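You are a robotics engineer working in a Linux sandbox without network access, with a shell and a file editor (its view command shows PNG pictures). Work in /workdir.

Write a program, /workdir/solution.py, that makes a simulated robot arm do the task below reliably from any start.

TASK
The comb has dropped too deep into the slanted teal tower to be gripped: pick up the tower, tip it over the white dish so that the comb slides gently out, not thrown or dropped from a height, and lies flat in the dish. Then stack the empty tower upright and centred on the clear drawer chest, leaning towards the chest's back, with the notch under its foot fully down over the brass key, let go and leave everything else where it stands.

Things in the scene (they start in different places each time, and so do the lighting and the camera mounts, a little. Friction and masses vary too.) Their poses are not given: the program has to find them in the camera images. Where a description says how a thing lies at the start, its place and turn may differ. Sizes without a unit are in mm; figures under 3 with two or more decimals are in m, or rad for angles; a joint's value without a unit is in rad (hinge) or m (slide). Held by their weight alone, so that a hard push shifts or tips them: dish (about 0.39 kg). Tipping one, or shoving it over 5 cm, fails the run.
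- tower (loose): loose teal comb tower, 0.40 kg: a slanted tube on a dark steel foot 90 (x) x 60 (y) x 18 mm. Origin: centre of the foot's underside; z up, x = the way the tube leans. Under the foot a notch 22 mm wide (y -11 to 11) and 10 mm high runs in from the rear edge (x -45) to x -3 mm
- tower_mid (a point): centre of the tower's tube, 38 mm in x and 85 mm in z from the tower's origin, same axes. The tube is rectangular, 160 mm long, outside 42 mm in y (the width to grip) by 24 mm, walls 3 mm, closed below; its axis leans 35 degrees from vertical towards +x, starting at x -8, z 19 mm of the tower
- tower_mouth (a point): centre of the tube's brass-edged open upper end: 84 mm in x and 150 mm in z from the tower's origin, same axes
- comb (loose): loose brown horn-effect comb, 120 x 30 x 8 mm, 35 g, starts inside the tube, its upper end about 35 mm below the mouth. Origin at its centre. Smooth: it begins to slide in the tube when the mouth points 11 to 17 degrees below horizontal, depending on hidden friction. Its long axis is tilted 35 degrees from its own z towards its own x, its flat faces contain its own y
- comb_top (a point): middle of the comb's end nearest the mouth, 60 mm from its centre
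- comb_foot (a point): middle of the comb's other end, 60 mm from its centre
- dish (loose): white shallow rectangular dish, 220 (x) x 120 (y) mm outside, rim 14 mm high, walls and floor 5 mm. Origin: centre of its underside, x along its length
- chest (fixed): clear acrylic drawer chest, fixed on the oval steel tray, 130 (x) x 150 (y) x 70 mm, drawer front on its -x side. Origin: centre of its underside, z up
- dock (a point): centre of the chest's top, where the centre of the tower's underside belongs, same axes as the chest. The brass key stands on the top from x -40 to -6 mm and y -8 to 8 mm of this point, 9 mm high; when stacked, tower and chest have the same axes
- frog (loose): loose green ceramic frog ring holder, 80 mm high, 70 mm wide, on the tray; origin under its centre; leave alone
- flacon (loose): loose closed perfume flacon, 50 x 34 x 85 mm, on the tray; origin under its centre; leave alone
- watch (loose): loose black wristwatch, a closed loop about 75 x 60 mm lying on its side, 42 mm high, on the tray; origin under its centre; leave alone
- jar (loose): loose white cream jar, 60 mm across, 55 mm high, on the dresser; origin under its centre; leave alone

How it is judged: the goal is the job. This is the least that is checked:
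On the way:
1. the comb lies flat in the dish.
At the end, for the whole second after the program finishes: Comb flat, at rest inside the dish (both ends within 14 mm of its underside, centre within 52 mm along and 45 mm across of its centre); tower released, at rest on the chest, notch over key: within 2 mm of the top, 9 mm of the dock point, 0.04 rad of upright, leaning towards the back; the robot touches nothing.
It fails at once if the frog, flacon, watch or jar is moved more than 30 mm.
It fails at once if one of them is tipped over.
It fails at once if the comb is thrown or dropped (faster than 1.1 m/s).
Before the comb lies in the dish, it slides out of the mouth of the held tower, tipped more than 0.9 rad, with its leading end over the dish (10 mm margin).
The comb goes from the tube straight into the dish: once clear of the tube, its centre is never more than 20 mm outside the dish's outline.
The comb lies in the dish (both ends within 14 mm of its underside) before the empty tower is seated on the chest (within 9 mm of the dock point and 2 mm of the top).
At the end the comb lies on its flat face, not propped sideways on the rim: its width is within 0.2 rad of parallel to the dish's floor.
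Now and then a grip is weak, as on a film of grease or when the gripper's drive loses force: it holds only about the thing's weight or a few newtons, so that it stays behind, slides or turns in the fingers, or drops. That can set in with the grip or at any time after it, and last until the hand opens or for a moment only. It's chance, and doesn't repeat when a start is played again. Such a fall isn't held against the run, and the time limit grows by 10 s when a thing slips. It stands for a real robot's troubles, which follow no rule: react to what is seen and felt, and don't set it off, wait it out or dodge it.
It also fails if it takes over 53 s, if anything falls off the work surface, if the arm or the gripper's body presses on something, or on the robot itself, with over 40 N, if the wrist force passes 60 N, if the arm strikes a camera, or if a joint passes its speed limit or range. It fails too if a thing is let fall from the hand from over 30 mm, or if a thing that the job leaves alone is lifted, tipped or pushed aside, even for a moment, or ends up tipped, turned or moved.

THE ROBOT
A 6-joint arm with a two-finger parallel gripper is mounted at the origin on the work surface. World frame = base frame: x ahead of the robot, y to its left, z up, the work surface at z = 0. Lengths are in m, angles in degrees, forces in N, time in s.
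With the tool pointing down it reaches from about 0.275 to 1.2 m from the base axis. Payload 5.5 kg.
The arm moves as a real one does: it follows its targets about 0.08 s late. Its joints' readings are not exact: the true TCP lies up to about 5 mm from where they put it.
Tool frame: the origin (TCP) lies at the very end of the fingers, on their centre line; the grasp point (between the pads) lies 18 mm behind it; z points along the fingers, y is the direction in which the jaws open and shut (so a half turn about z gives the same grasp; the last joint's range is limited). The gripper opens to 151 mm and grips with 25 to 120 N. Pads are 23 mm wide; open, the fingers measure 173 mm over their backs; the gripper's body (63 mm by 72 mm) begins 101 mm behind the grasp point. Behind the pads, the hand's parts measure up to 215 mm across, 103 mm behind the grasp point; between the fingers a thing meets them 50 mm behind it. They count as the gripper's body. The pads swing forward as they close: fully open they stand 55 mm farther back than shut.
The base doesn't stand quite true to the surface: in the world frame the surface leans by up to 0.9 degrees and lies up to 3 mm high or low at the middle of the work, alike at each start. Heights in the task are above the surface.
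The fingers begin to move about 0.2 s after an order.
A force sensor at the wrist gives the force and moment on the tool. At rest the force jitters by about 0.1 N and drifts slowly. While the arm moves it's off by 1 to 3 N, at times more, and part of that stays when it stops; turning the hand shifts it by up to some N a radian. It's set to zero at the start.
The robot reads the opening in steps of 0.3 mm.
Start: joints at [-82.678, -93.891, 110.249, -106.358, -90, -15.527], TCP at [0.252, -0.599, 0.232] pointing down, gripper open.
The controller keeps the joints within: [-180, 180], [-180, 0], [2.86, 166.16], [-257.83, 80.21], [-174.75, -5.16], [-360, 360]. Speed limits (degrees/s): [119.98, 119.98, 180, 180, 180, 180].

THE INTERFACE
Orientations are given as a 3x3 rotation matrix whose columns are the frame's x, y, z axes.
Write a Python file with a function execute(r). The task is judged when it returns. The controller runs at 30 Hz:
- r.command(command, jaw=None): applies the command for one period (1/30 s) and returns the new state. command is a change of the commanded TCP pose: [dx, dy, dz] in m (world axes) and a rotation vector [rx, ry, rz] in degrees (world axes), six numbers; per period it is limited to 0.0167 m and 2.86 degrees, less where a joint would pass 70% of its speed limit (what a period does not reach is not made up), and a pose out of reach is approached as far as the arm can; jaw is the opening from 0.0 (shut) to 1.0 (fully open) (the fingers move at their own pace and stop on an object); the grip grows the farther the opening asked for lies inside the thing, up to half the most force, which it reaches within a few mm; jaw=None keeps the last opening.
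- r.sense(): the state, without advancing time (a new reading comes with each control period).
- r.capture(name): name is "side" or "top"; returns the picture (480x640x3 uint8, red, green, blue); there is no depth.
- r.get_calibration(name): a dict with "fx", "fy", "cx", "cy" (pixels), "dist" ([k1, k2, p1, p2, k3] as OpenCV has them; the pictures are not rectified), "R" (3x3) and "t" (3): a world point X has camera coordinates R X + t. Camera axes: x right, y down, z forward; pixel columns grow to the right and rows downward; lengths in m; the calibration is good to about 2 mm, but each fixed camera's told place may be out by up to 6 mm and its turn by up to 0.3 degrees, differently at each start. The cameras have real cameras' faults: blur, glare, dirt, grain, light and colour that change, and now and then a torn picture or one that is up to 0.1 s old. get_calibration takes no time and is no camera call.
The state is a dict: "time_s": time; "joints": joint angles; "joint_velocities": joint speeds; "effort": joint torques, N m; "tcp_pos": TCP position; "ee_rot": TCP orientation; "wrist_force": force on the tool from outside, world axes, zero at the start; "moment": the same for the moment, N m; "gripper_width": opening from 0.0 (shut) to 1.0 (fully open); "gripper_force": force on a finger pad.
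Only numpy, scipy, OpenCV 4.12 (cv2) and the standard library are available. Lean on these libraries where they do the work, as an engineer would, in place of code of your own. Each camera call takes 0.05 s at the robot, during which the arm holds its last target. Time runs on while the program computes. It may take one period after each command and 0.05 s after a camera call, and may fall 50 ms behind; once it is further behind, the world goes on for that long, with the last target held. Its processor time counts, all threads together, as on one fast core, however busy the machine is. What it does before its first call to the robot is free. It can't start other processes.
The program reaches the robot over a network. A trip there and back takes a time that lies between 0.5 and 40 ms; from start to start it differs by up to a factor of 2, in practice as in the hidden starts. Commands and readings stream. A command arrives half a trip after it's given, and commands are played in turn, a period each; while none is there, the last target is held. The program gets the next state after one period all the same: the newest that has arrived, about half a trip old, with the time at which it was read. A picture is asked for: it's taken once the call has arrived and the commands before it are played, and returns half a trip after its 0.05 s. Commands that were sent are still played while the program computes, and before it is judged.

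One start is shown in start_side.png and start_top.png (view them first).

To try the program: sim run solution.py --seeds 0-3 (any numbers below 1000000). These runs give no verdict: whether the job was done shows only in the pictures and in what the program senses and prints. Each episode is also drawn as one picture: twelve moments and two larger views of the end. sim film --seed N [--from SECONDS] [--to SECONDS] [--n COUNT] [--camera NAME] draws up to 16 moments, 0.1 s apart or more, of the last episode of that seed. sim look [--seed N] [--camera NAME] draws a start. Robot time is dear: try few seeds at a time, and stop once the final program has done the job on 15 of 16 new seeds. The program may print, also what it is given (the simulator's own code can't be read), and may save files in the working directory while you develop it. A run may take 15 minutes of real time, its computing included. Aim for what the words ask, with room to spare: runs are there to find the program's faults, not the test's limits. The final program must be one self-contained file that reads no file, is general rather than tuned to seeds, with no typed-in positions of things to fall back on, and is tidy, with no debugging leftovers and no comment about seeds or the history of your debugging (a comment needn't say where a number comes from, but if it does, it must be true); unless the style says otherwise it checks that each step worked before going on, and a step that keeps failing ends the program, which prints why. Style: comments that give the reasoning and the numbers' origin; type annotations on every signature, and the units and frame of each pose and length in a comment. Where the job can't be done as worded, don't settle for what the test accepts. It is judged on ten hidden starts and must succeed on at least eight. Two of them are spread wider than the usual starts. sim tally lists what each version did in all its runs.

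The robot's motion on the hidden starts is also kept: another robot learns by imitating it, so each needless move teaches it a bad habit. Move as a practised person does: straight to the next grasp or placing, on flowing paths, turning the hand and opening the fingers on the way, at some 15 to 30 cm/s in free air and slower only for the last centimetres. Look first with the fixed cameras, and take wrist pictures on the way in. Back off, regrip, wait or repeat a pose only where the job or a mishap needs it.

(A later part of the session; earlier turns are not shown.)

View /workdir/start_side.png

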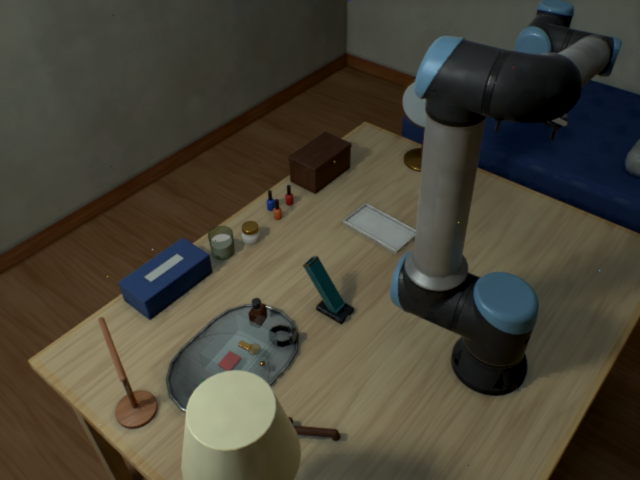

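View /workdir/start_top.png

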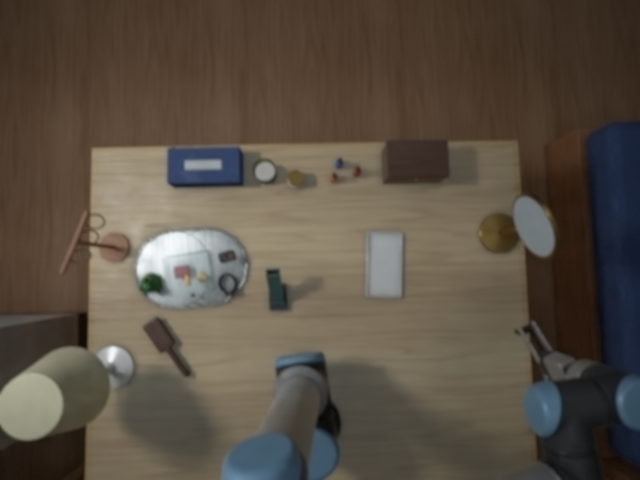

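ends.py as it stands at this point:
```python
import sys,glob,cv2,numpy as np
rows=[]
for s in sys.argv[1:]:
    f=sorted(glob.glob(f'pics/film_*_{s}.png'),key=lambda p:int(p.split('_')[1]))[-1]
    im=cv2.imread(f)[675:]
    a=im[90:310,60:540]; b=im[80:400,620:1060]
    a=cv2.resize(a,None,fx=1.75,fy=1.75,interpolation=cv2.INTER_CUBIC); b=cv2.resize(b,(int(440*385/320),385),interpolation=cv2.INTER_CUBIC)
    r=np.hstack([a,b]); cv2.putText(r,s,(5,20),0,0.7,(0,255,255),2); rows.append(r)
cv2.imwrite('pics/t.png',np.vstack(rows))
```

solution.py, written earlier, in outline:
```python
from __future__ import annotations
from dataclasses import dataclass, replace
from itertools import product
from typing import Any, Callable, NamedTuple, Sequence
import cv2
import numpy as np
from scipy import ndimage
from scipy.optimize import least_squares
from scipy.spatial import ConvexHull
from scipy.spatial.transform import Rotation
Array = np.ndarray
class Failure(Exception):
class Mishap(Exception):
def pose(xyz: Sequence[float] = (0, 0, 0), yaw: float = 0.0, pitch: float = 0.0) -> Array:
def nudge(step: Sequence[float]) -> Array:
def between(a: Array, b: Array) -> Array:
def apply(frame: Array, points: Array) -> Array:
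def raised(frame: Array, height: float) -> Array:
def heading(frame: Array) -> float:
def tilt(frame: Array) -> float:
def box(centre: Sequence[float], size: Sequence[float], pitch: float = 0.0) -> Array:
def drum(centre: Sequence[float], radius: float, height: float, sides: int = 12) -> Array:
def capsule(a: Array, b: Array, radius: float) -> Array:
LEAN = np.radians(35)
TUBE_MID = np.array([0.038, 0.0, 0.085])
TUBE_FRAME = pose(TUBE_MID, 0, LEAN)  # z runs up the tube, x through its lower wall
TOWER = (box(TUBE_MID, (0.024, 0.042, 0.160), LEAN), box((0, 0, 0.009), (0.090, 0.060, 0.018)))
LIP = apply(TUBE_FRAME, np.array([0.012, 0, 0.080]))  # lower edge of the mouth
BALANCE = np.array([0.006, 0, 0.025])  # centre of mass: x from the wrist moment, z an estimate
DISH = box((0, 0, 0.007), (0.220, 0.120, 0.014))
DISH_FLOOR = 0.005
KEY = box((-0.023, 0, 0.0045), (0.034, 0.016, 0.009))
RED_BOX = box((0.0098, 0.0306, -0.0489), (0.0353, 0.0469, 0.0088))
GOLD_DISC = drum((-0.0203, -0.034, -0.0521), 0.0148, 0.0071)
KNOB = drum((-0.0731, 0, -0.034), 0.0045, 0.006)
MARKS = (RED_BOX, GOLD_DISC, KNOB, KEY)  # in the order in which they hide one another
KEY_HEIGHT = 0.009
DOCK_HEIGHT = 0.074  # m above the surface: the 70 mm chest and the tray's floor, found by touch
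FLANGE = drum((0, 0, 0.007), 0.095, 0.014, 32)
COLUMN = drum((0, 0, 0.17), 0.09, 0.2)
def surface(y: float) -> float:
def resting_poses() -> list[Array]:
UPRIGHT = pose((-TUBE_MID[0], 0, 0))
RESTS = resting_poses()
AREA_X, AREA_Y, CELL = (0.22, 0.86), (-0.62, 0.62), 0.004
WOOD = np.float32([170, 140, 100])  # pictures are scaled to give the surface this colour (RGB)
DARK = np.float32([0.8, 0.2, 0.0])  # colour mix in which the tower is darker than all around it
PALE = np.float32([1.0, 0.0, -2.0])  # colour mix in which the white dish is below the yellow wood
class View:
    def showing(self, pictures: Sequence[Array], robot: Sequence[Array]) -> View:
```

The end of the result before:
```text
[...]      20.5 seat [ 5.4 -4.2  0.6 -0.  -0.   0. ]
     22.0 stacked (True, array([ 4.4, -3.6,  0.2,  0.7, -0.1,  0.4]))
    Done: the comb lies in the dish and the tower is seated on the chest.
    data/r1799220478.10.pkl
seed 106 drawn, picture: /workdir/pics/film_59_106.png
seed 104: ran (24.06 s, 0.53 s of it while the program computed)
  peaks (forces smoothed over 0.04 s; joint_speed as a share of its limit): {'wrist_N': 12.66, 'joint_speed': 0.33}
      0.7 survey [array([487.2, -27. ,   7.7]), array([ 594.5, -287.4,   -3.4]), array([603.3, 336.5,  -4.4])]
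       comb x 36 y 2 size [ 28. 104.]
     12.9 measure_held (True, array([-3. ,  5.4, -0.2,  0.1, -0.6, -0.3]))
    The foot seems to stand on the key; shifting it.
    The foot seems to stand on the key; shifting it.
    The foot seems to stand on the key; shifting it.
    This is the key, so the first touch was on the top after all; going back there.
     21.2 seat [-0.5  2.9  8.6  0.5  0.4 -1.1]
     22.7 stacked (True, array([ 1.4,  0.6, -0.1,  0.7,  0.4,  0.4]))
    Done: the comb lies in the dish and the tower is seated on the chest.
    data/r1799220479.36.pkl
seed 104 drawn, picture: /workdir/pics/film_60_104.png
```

```bash
cd /workdir && awk 'length>120' solution.py; python3 -c "import solution"; grep -n "touches" solution.py | head -3; md5sum solution.py; ls dev_* 2>/dev/null; sim run solution.py --seeds 110-113 && python3 ends.py 110 111 112 113
```

View /workdir/pics/t.png

```text
785:        """Move the TCP by way of one world pose (m) down to another; True if the tower touches first."""
1106:        touches: list[Array] = []  # world poses (m) of the TCP wherever the foot seemed to be on the key
1108:            heights = (clear + KEY_HEIGHT * bool(touches), -0.010)  # m, dock frame
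73108737fbeb941ff25a4f8c63c6e5c1  solution.py
seed 110: ran (16.91 s, 0.7 s of it while the program computed)
  peaks (forces smoothed over 0.04 s; joint_speed as a share of its limit): {'wrist_N': 9.44, 'joint_speed': 0.47}
  printed:
    Done: the comb lies in the dish and the tower is seated on the chest.
seed 111: ran (18.07 s, 0.78 s of it while the program computed)
  peaks (forces smoothed over 0.04 s; joint_speed as a share of its limit): {'wrist_N': 11.08, 'joint_speed': 0.47}
  printed:
    Done: the comb lies in the dish and the tower is seated on the chest.
seed 112: ran (17.94 s, 0.56 s of it while the program computed)
  peaks (forces smoothed over 0.04 s; joint_speed as a share of its limit): {'wrist_N': 9.84, 'joint_speed': 0.37}
  printed:
    Done: the comb lies in the dish and the tower is seated on the chest.
seed 113: ran (16.27 s, 0.42 s of it while the program computed)
  peaks (forces smoothed over 0.04 s; joint_speed as a share of its limit): {'wrist_N': 11.83, 'joint_speed': 0.43}
  printed:
    Done: the comb lies in the dish and the tower is seated on the chest.
seed 110 drawn, picture: /workdir/pics/film_64_110.png
seed 111 drawn, picture: /workdir/pics/film_64_111.png
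seed 112 drawn, picture: /workdir/pics/film_64_112.png
seed 113 drawn, picture: /workdir/pics/film_64_113.png
4 run
```

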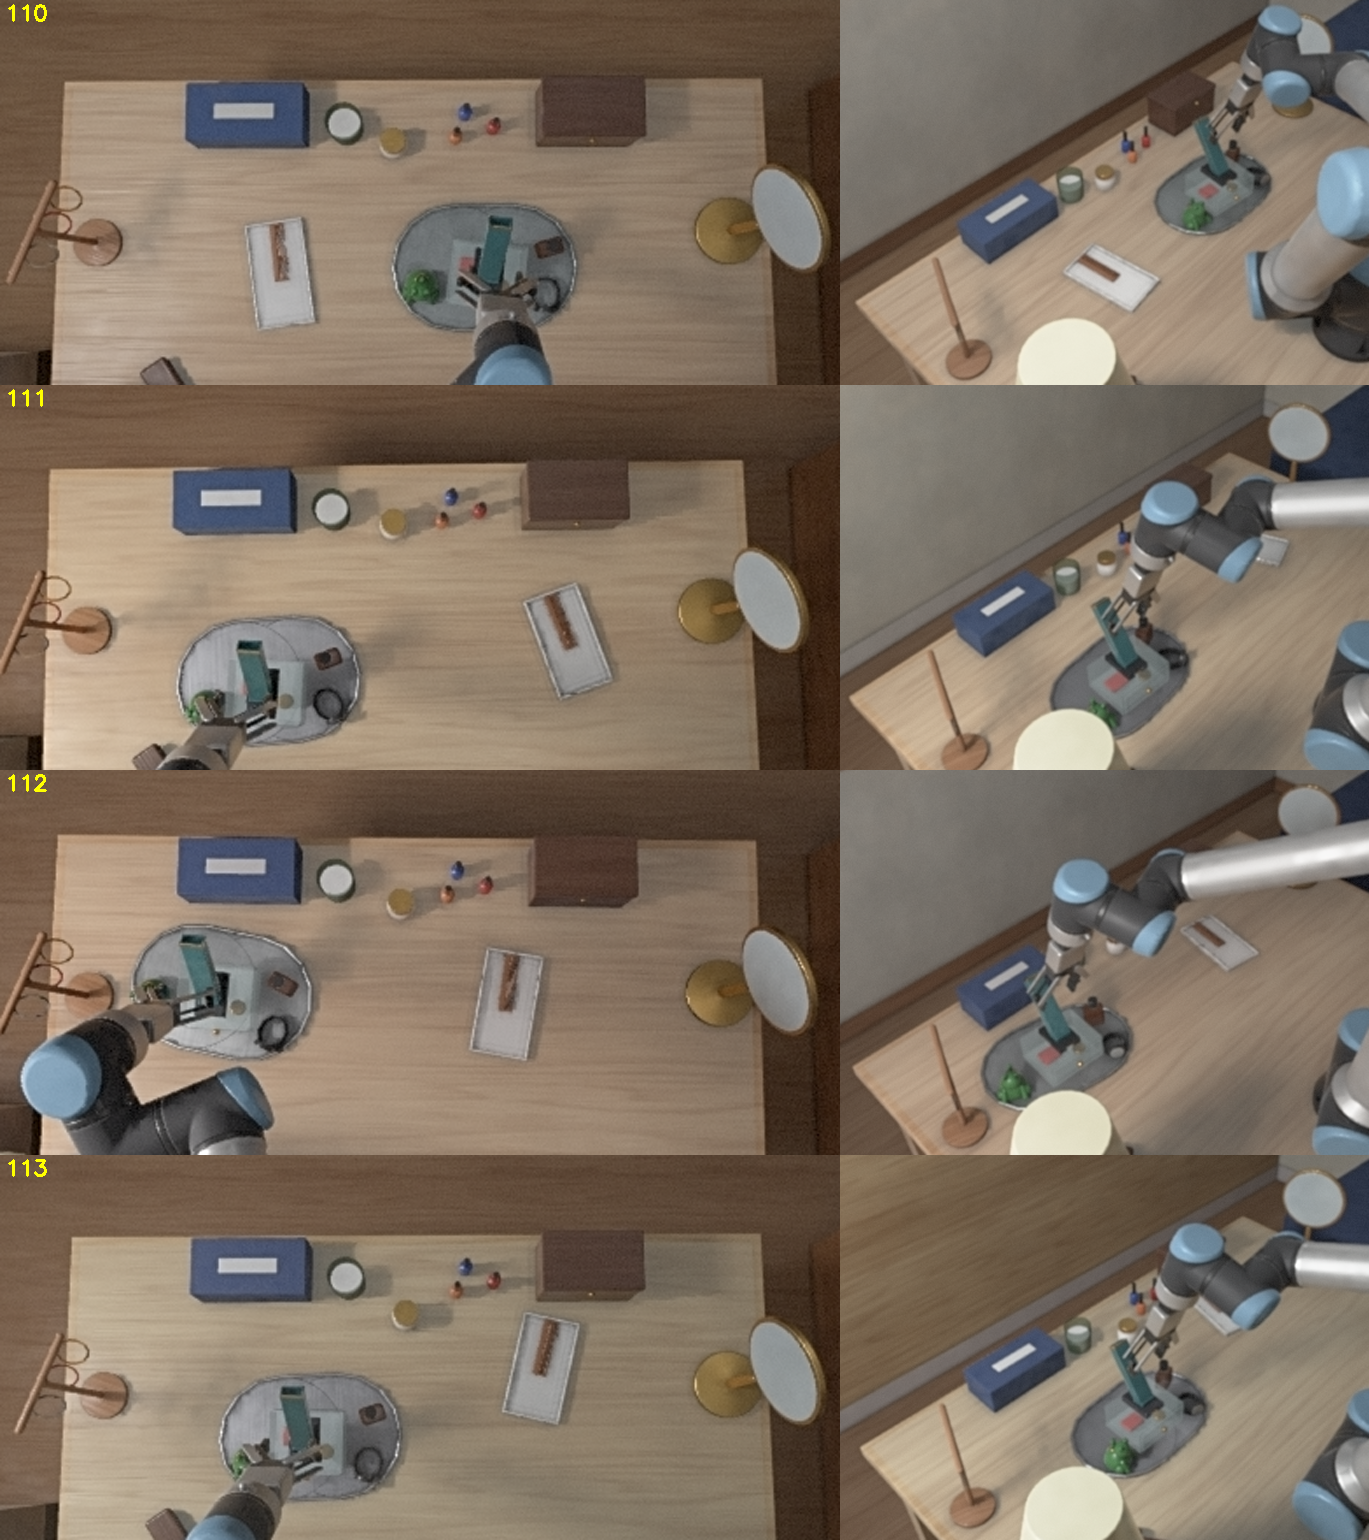

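```bash
cd /workdir && sim run solution.py --seeds 114-117 && python3 ends.py 114 115 116 117
```

View /workdir/pics/t.png

```text
seed 114: ran (17.19 s, 0.42 s of it while the program computed)
  peaks (forces smoothed over 0.04 s; joint_speed as a share of its limit): {'wrist_N': 10.06, 'joint_speed': 0.4}
  printed:
    Done: the comb lies in the dish and the tower is seated on the chest.
seed 115: ran (18.67 s, 0.72 s of it while the program computed)
  peaks (forces smoothed over 0.04 s; joint_speed as a share of its limit): {'wrist_N': 19.22, 'joint_speed': 0.43}
  printed:
    Done: the comb lies in the dish and the tower is seated on the chest.
seed 116: ran (16.72 s, 0.48 s of it while the program computed)
  peaks (forces smoothed over 0.04 s; joint_speed as a share of its limit): {'wrist_N': 8.92, 'joint_speed': 0.38}
  printed:
    Done: the comb lies in the dish and the tower is seated on the chest.
seed 117: ran (16.79 s, 0.35 s of it while the program computed)
  peaks (forces smoothed over 0.04 s; joint_speed as a share of its limit): {'wrist_N': 12.05, 'joint_speed': 0.38}
  printed:
    Done: the comb lies in the dish and the tower is seated on the chest.
seed 114 drawn, picture: /workdir/pics/film_68_114.png
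seed 115 drawn, picture: /workdir/pics/film_68_115.png
seed 116 drawn, picture: /workdir/pics/film_68_116.png
seed 117 drawn, picture: /workdir/pics/film_68_117.png
4 run
```

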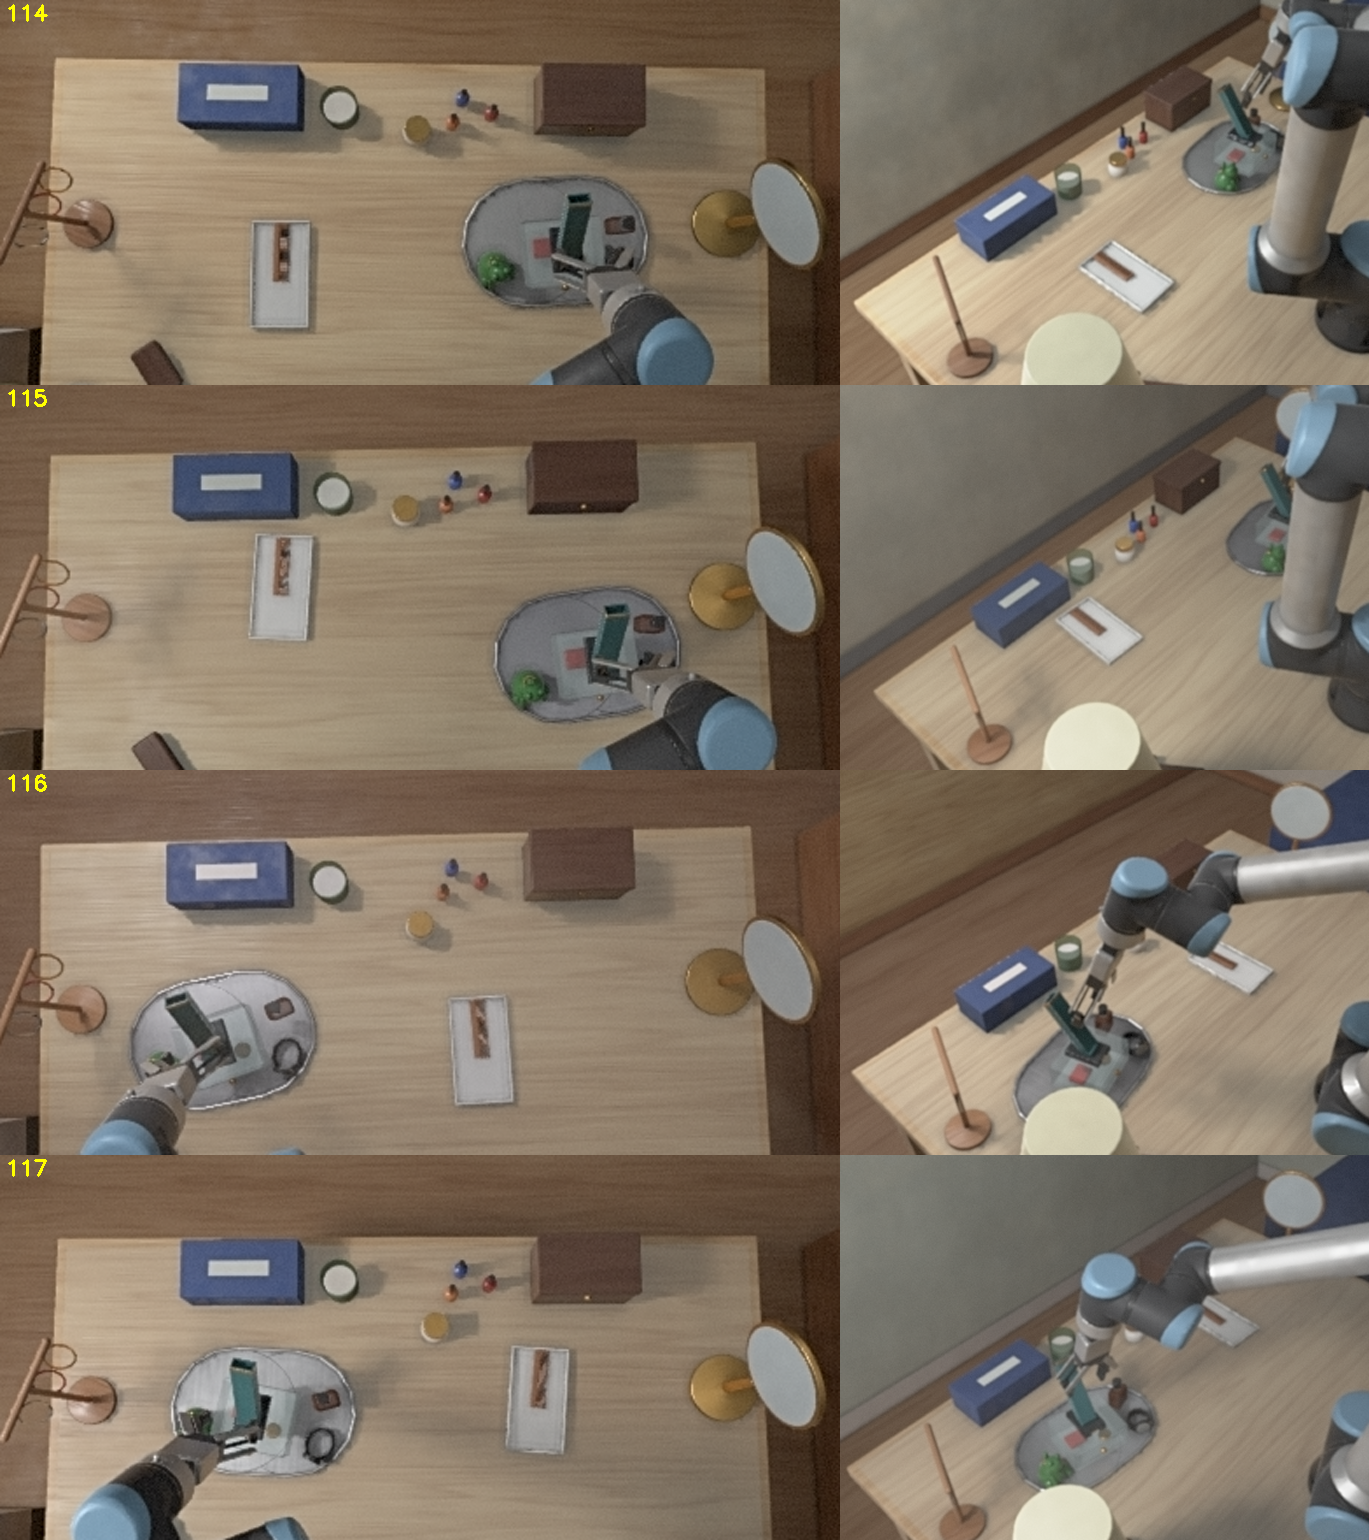

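```bash
cd /workdir && sim run solution.py --seeds 118-121 && python3 ends.py 118 119 120 121
```

View /workdir/pics/t.png

```text
seed 118: ran (17.23 s, 0.56 s of it while the program computed)
  peaks (forces smoothed over 0.04 s; joint_speed as a share of its limit): {'wrist_N': 12.7, 'joint_speed': 0.45}
  printed:
    Done: the comb lies in the dish and the tower is seated on the chest.
seed 119: ran (17.37 s, 0.55 s of it while the program computed)
  peaks (forces smoothed over 0.04 s; joint_speed as a share of its limit): {'wrist_N': 13.12, 'joint_speed': 0.41}
  printed:
    Done: the comb lies in the dish and the tower is seated on the chest.
seed 120: ran (16.6 s, 0.4 s of it while the program computed)
  peaks (forces smoothed over 0.04 s; joint_speed as a share of its limit): {'wrist_N': 9.23, 'joint_speed': 0.42}
  printed:
    Done: the comb lies in the dish and the tower is seated on the chest.
seed 121: ran (17.29 s, 0.55 s of it while the program computed)
  peaks (forces smoothed over 0.04 s; joint_speed as a share of its limit): {'wrist_N': 9.41, 'joint_speed': 0.41}
  printed:
    Done: the comb lies in the dish and the tower is seated on the chest.
seed 118 drawn, picture: /workdir/pics/film_72_118.png
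seed 119 drawn, picture: /workdir/pics/film_72_119.png
seed 120 drawn, picture: /workdir/pics/film_72_120.png
seed 121 drawn, picture: /workdir/pics/film_72_121.png
4 run
```

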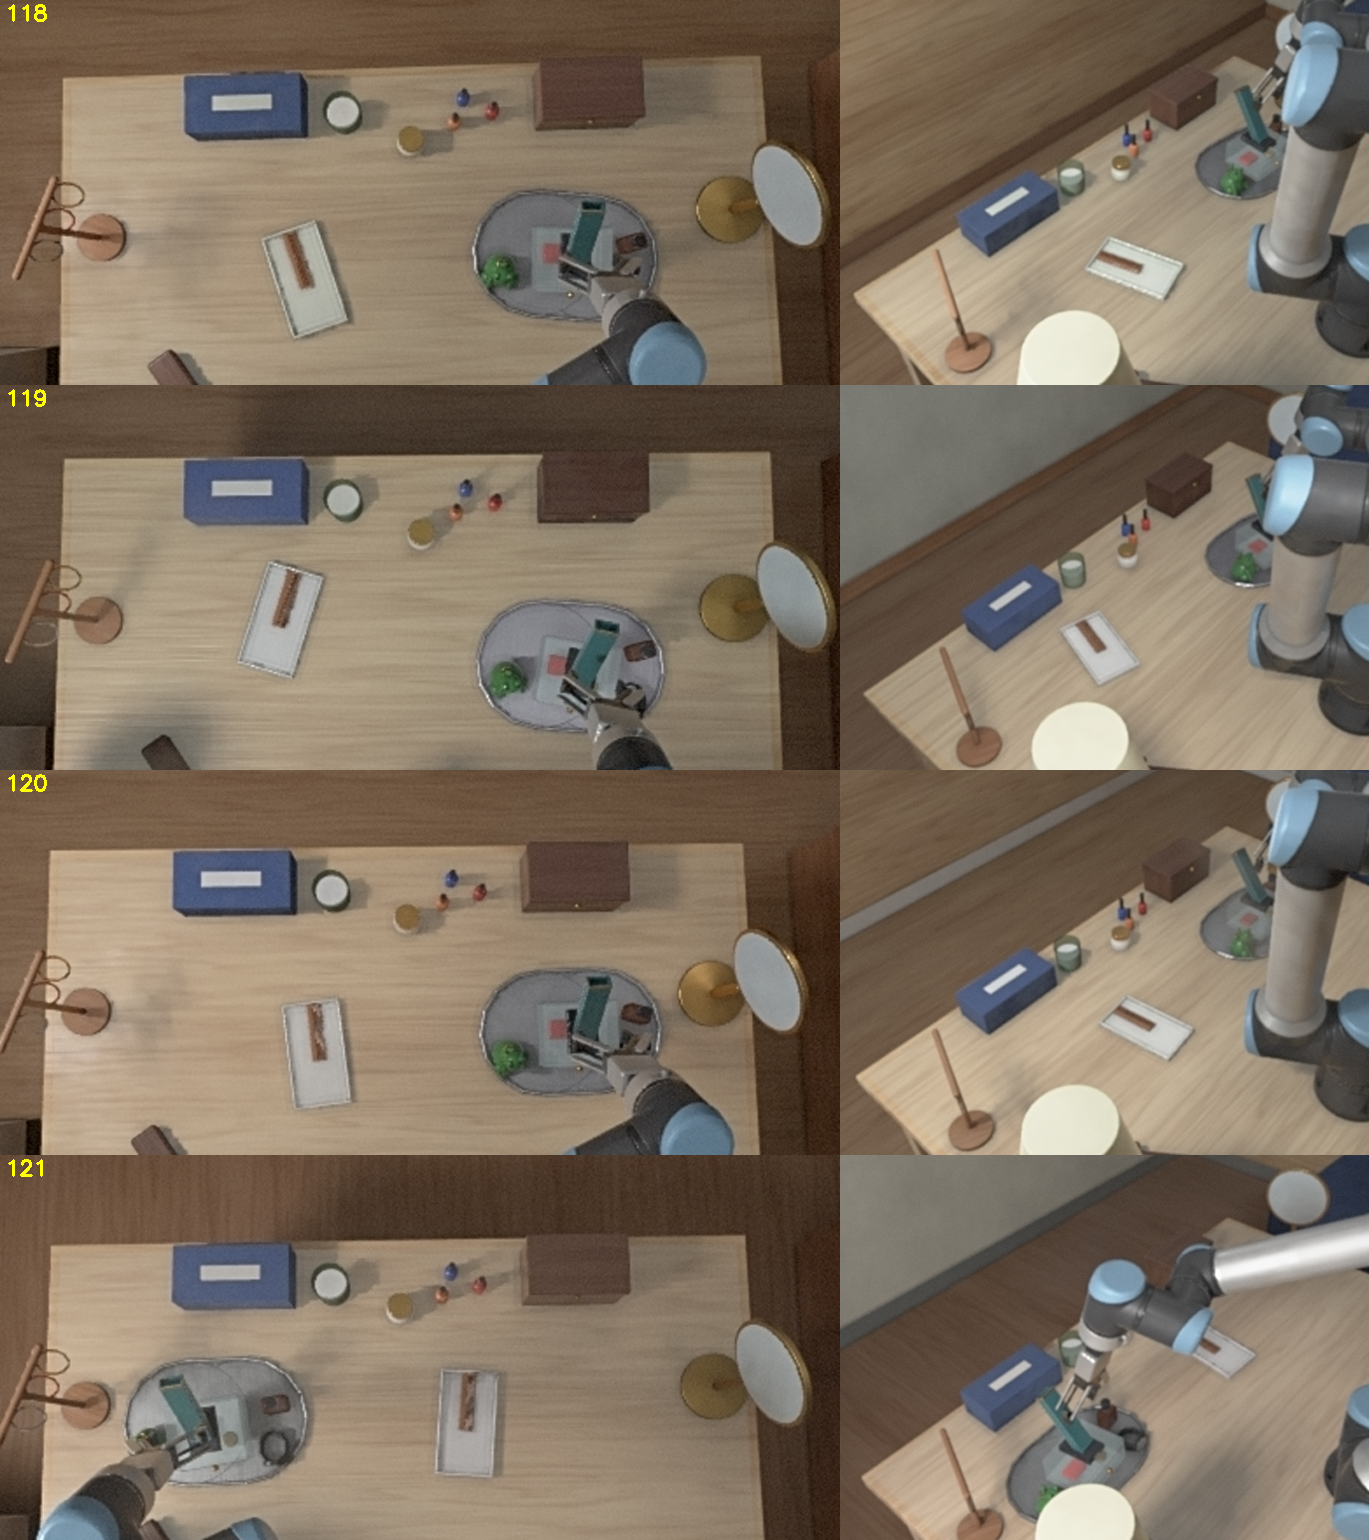

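```bash
cd /workdir && sim run solution.py --seeds 122-125 && python3 ends.py 122 123 124 125; md5sum solution.py; sim tally
```

View /workdir/pics/t.png

```text
seed 122: ran (20.22 s, 0.97 s of it while the program computed)
  peaks (forces smoothed over 0.04 s; joint_speed as a share of its limit): {'wrist_N': 10.77, 'joint_speed': 0.43}
  printed:
    Mishap at 5.2 s: the grip gave way.
    Done: the comb lies in the dish and the tower is seated on the chest.
seed 123: ran (16.87 s, 0.42 s of it while the program computed)
  peaks (forces smoothed over 0.04 s; joint_speed as a share of its limit): {'wrist_N': 12.32, 'joint_speed': 0.44}
  printed:
    Done: the comb lies in the dish and the tower is seated on the chest.
seed 124: ran (16.93 s, 0.54 s of it while the program computed)
  peaks (forces smoothed over 0.04 s; joint_speed as a share of its limit): {'wrist_N': 14.87, 'joint_speed': 0.38}
  printed:
    Done: the comb lies in the dish and the tower is seated on the chest.
seed 125: ran (17.2 s, 0.91 s of it while the program computed)
  peaks (forces smoothed over 0.04 s; joint_speed as a share of its limit): {'wrist_N': 10.05, 'joint_speed': 0.43}
  printed:
    Done: the comb lies in the dish and the tower is seated on the chest.
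seed 122 drawn, picture: /workdir/pics/film_76_122.png
seed 123 drawn, picture: /workdir/pics/film_76_123.png
seed 124 drawn, picture: /workdir/pics/film_76_124.png
seed 125 drawn, picture: /workdir/pics/film_76_125.png
4 run
73108737fbeb941ff25a4f8c63c6e5c1  solution.py
versions 1-15: 39 runs
version 16, dev_12.py: 1 runs, on seeds 12; peak wrist force 14 N, highest fall 2 mm, largest shift of a thing to be left alone 0 mm
version 17, dev_20.py: 1 runs, on seeds 20; peak wrist force 8 N, highest fall 82 mm, largest shift of a thing to be left alone 0 mm
version 18, dev_3.py: 1 runs, on seeds 3; peak wrist force 34 N, highest fall 2 mm, largest shift of a thing to be left alone 0 mm
version 19, dev_20.py: 1 runs, on seeds 20; peak wrist force 16 N, highest fall 102 mm, largest shift of a thing to be left alone 0 mm
version 20, dev_4.py: 1 runs, on seeds 4; peak wrist force 31 N, highest fall 0 mm, largest shift of a thing to be left alone 0 mm
version 21, dev_3.py: 1 runs, on seeds 3; peak wrist force 33 N, highest fall 1 mm, largest shift of a thing to be left alone 0 mm
version 22, dev_24-27.py: 4 runs, on seeds 24-27; peak wrist force 13 N, highest fall 2 mm, largest shift of a thing to be left alone 0 mm
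version 23, solution.py: 8 runs, on seeds 100-107; peak wrist force 18 N, highest fall 4 mm, largest shift of a thing to be left alone 0 mm
version 24, dev_103.py: 1 runs, on seeds 103; peak wrist force 16 N, highest fall 1 mm, largest shift of a thing to be left alone 0 mm
version 25, dev_106.py: 1 runs, on seeds 106; peak wrist force 12 N, highest fall 4 mm, largest shift of a thing to be left alone 0 mm
version 26, dev_104.py: 1 runs, on seeds 104; peak wrist force 13 N, highest fall 3 mm, largest shift of a thing to be left alone 0 mm
version 27, solution.py as it stands: 16 runs, on seeds 110-125; peak wrist force 19 N, highest fall 4 mm, largest shift of a thing to be left alone 0 mm
```

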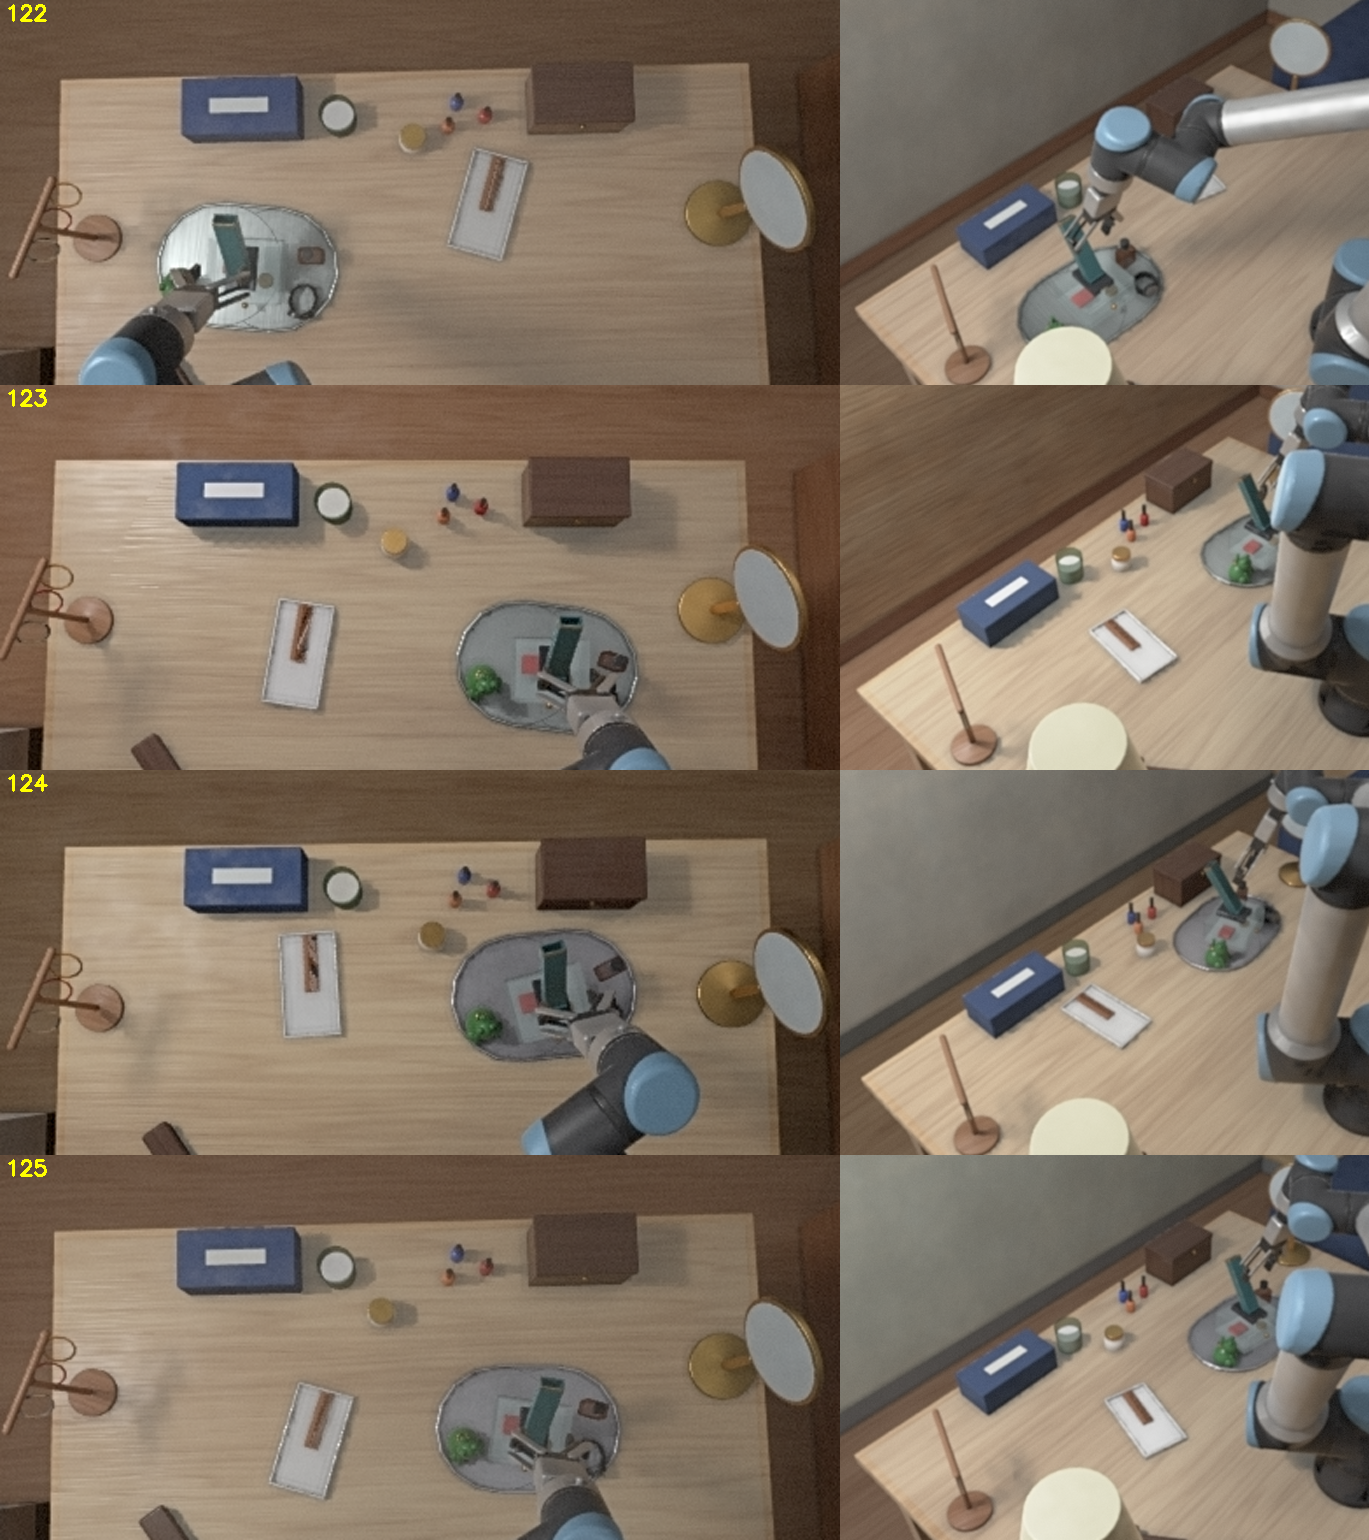

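```bash
cd /workdir && sim film --seed 122 --from 4.4 --to 10.4 --n 12 --camera side; cp "$(ls -t pics/*.png | head -1)" pics/t.png; grep -n -i "seed\|debug\|open(\|TODO" solution.py
```

View /workdir/pics/t.png

```text
picture: /workdir/pics/part_4_122.png
744:    def open(self, opening: float) -> None:
1021:            arm.open(READY)
1137:        self.arm.open(READY)
```

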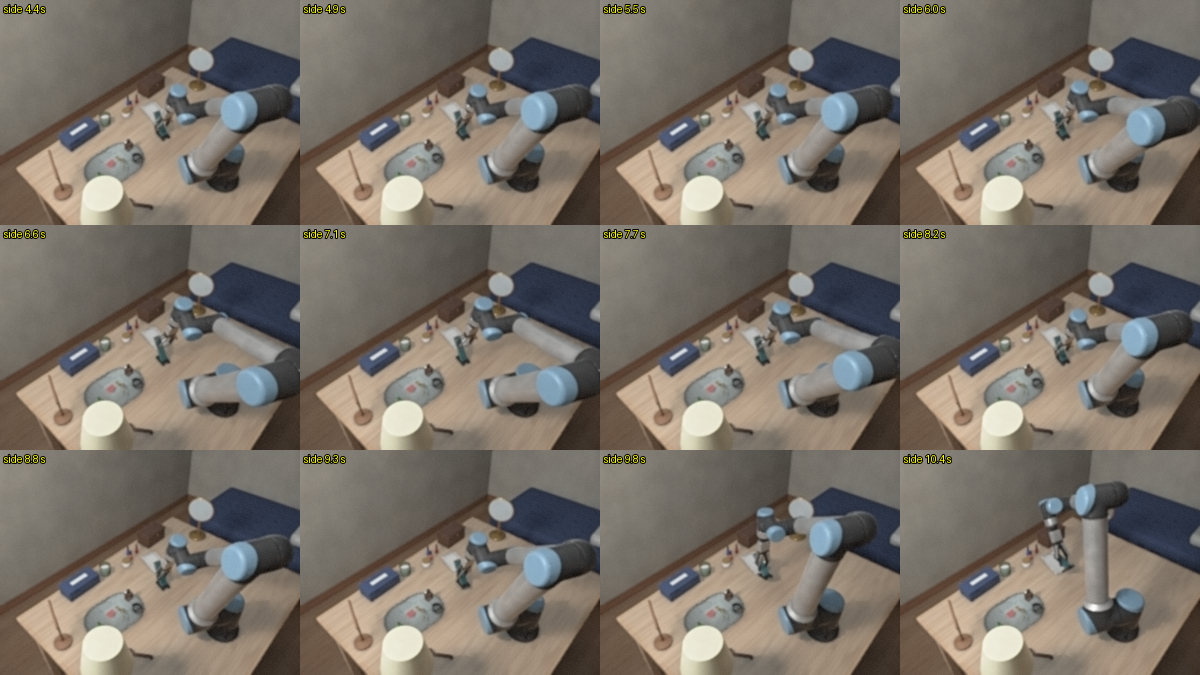

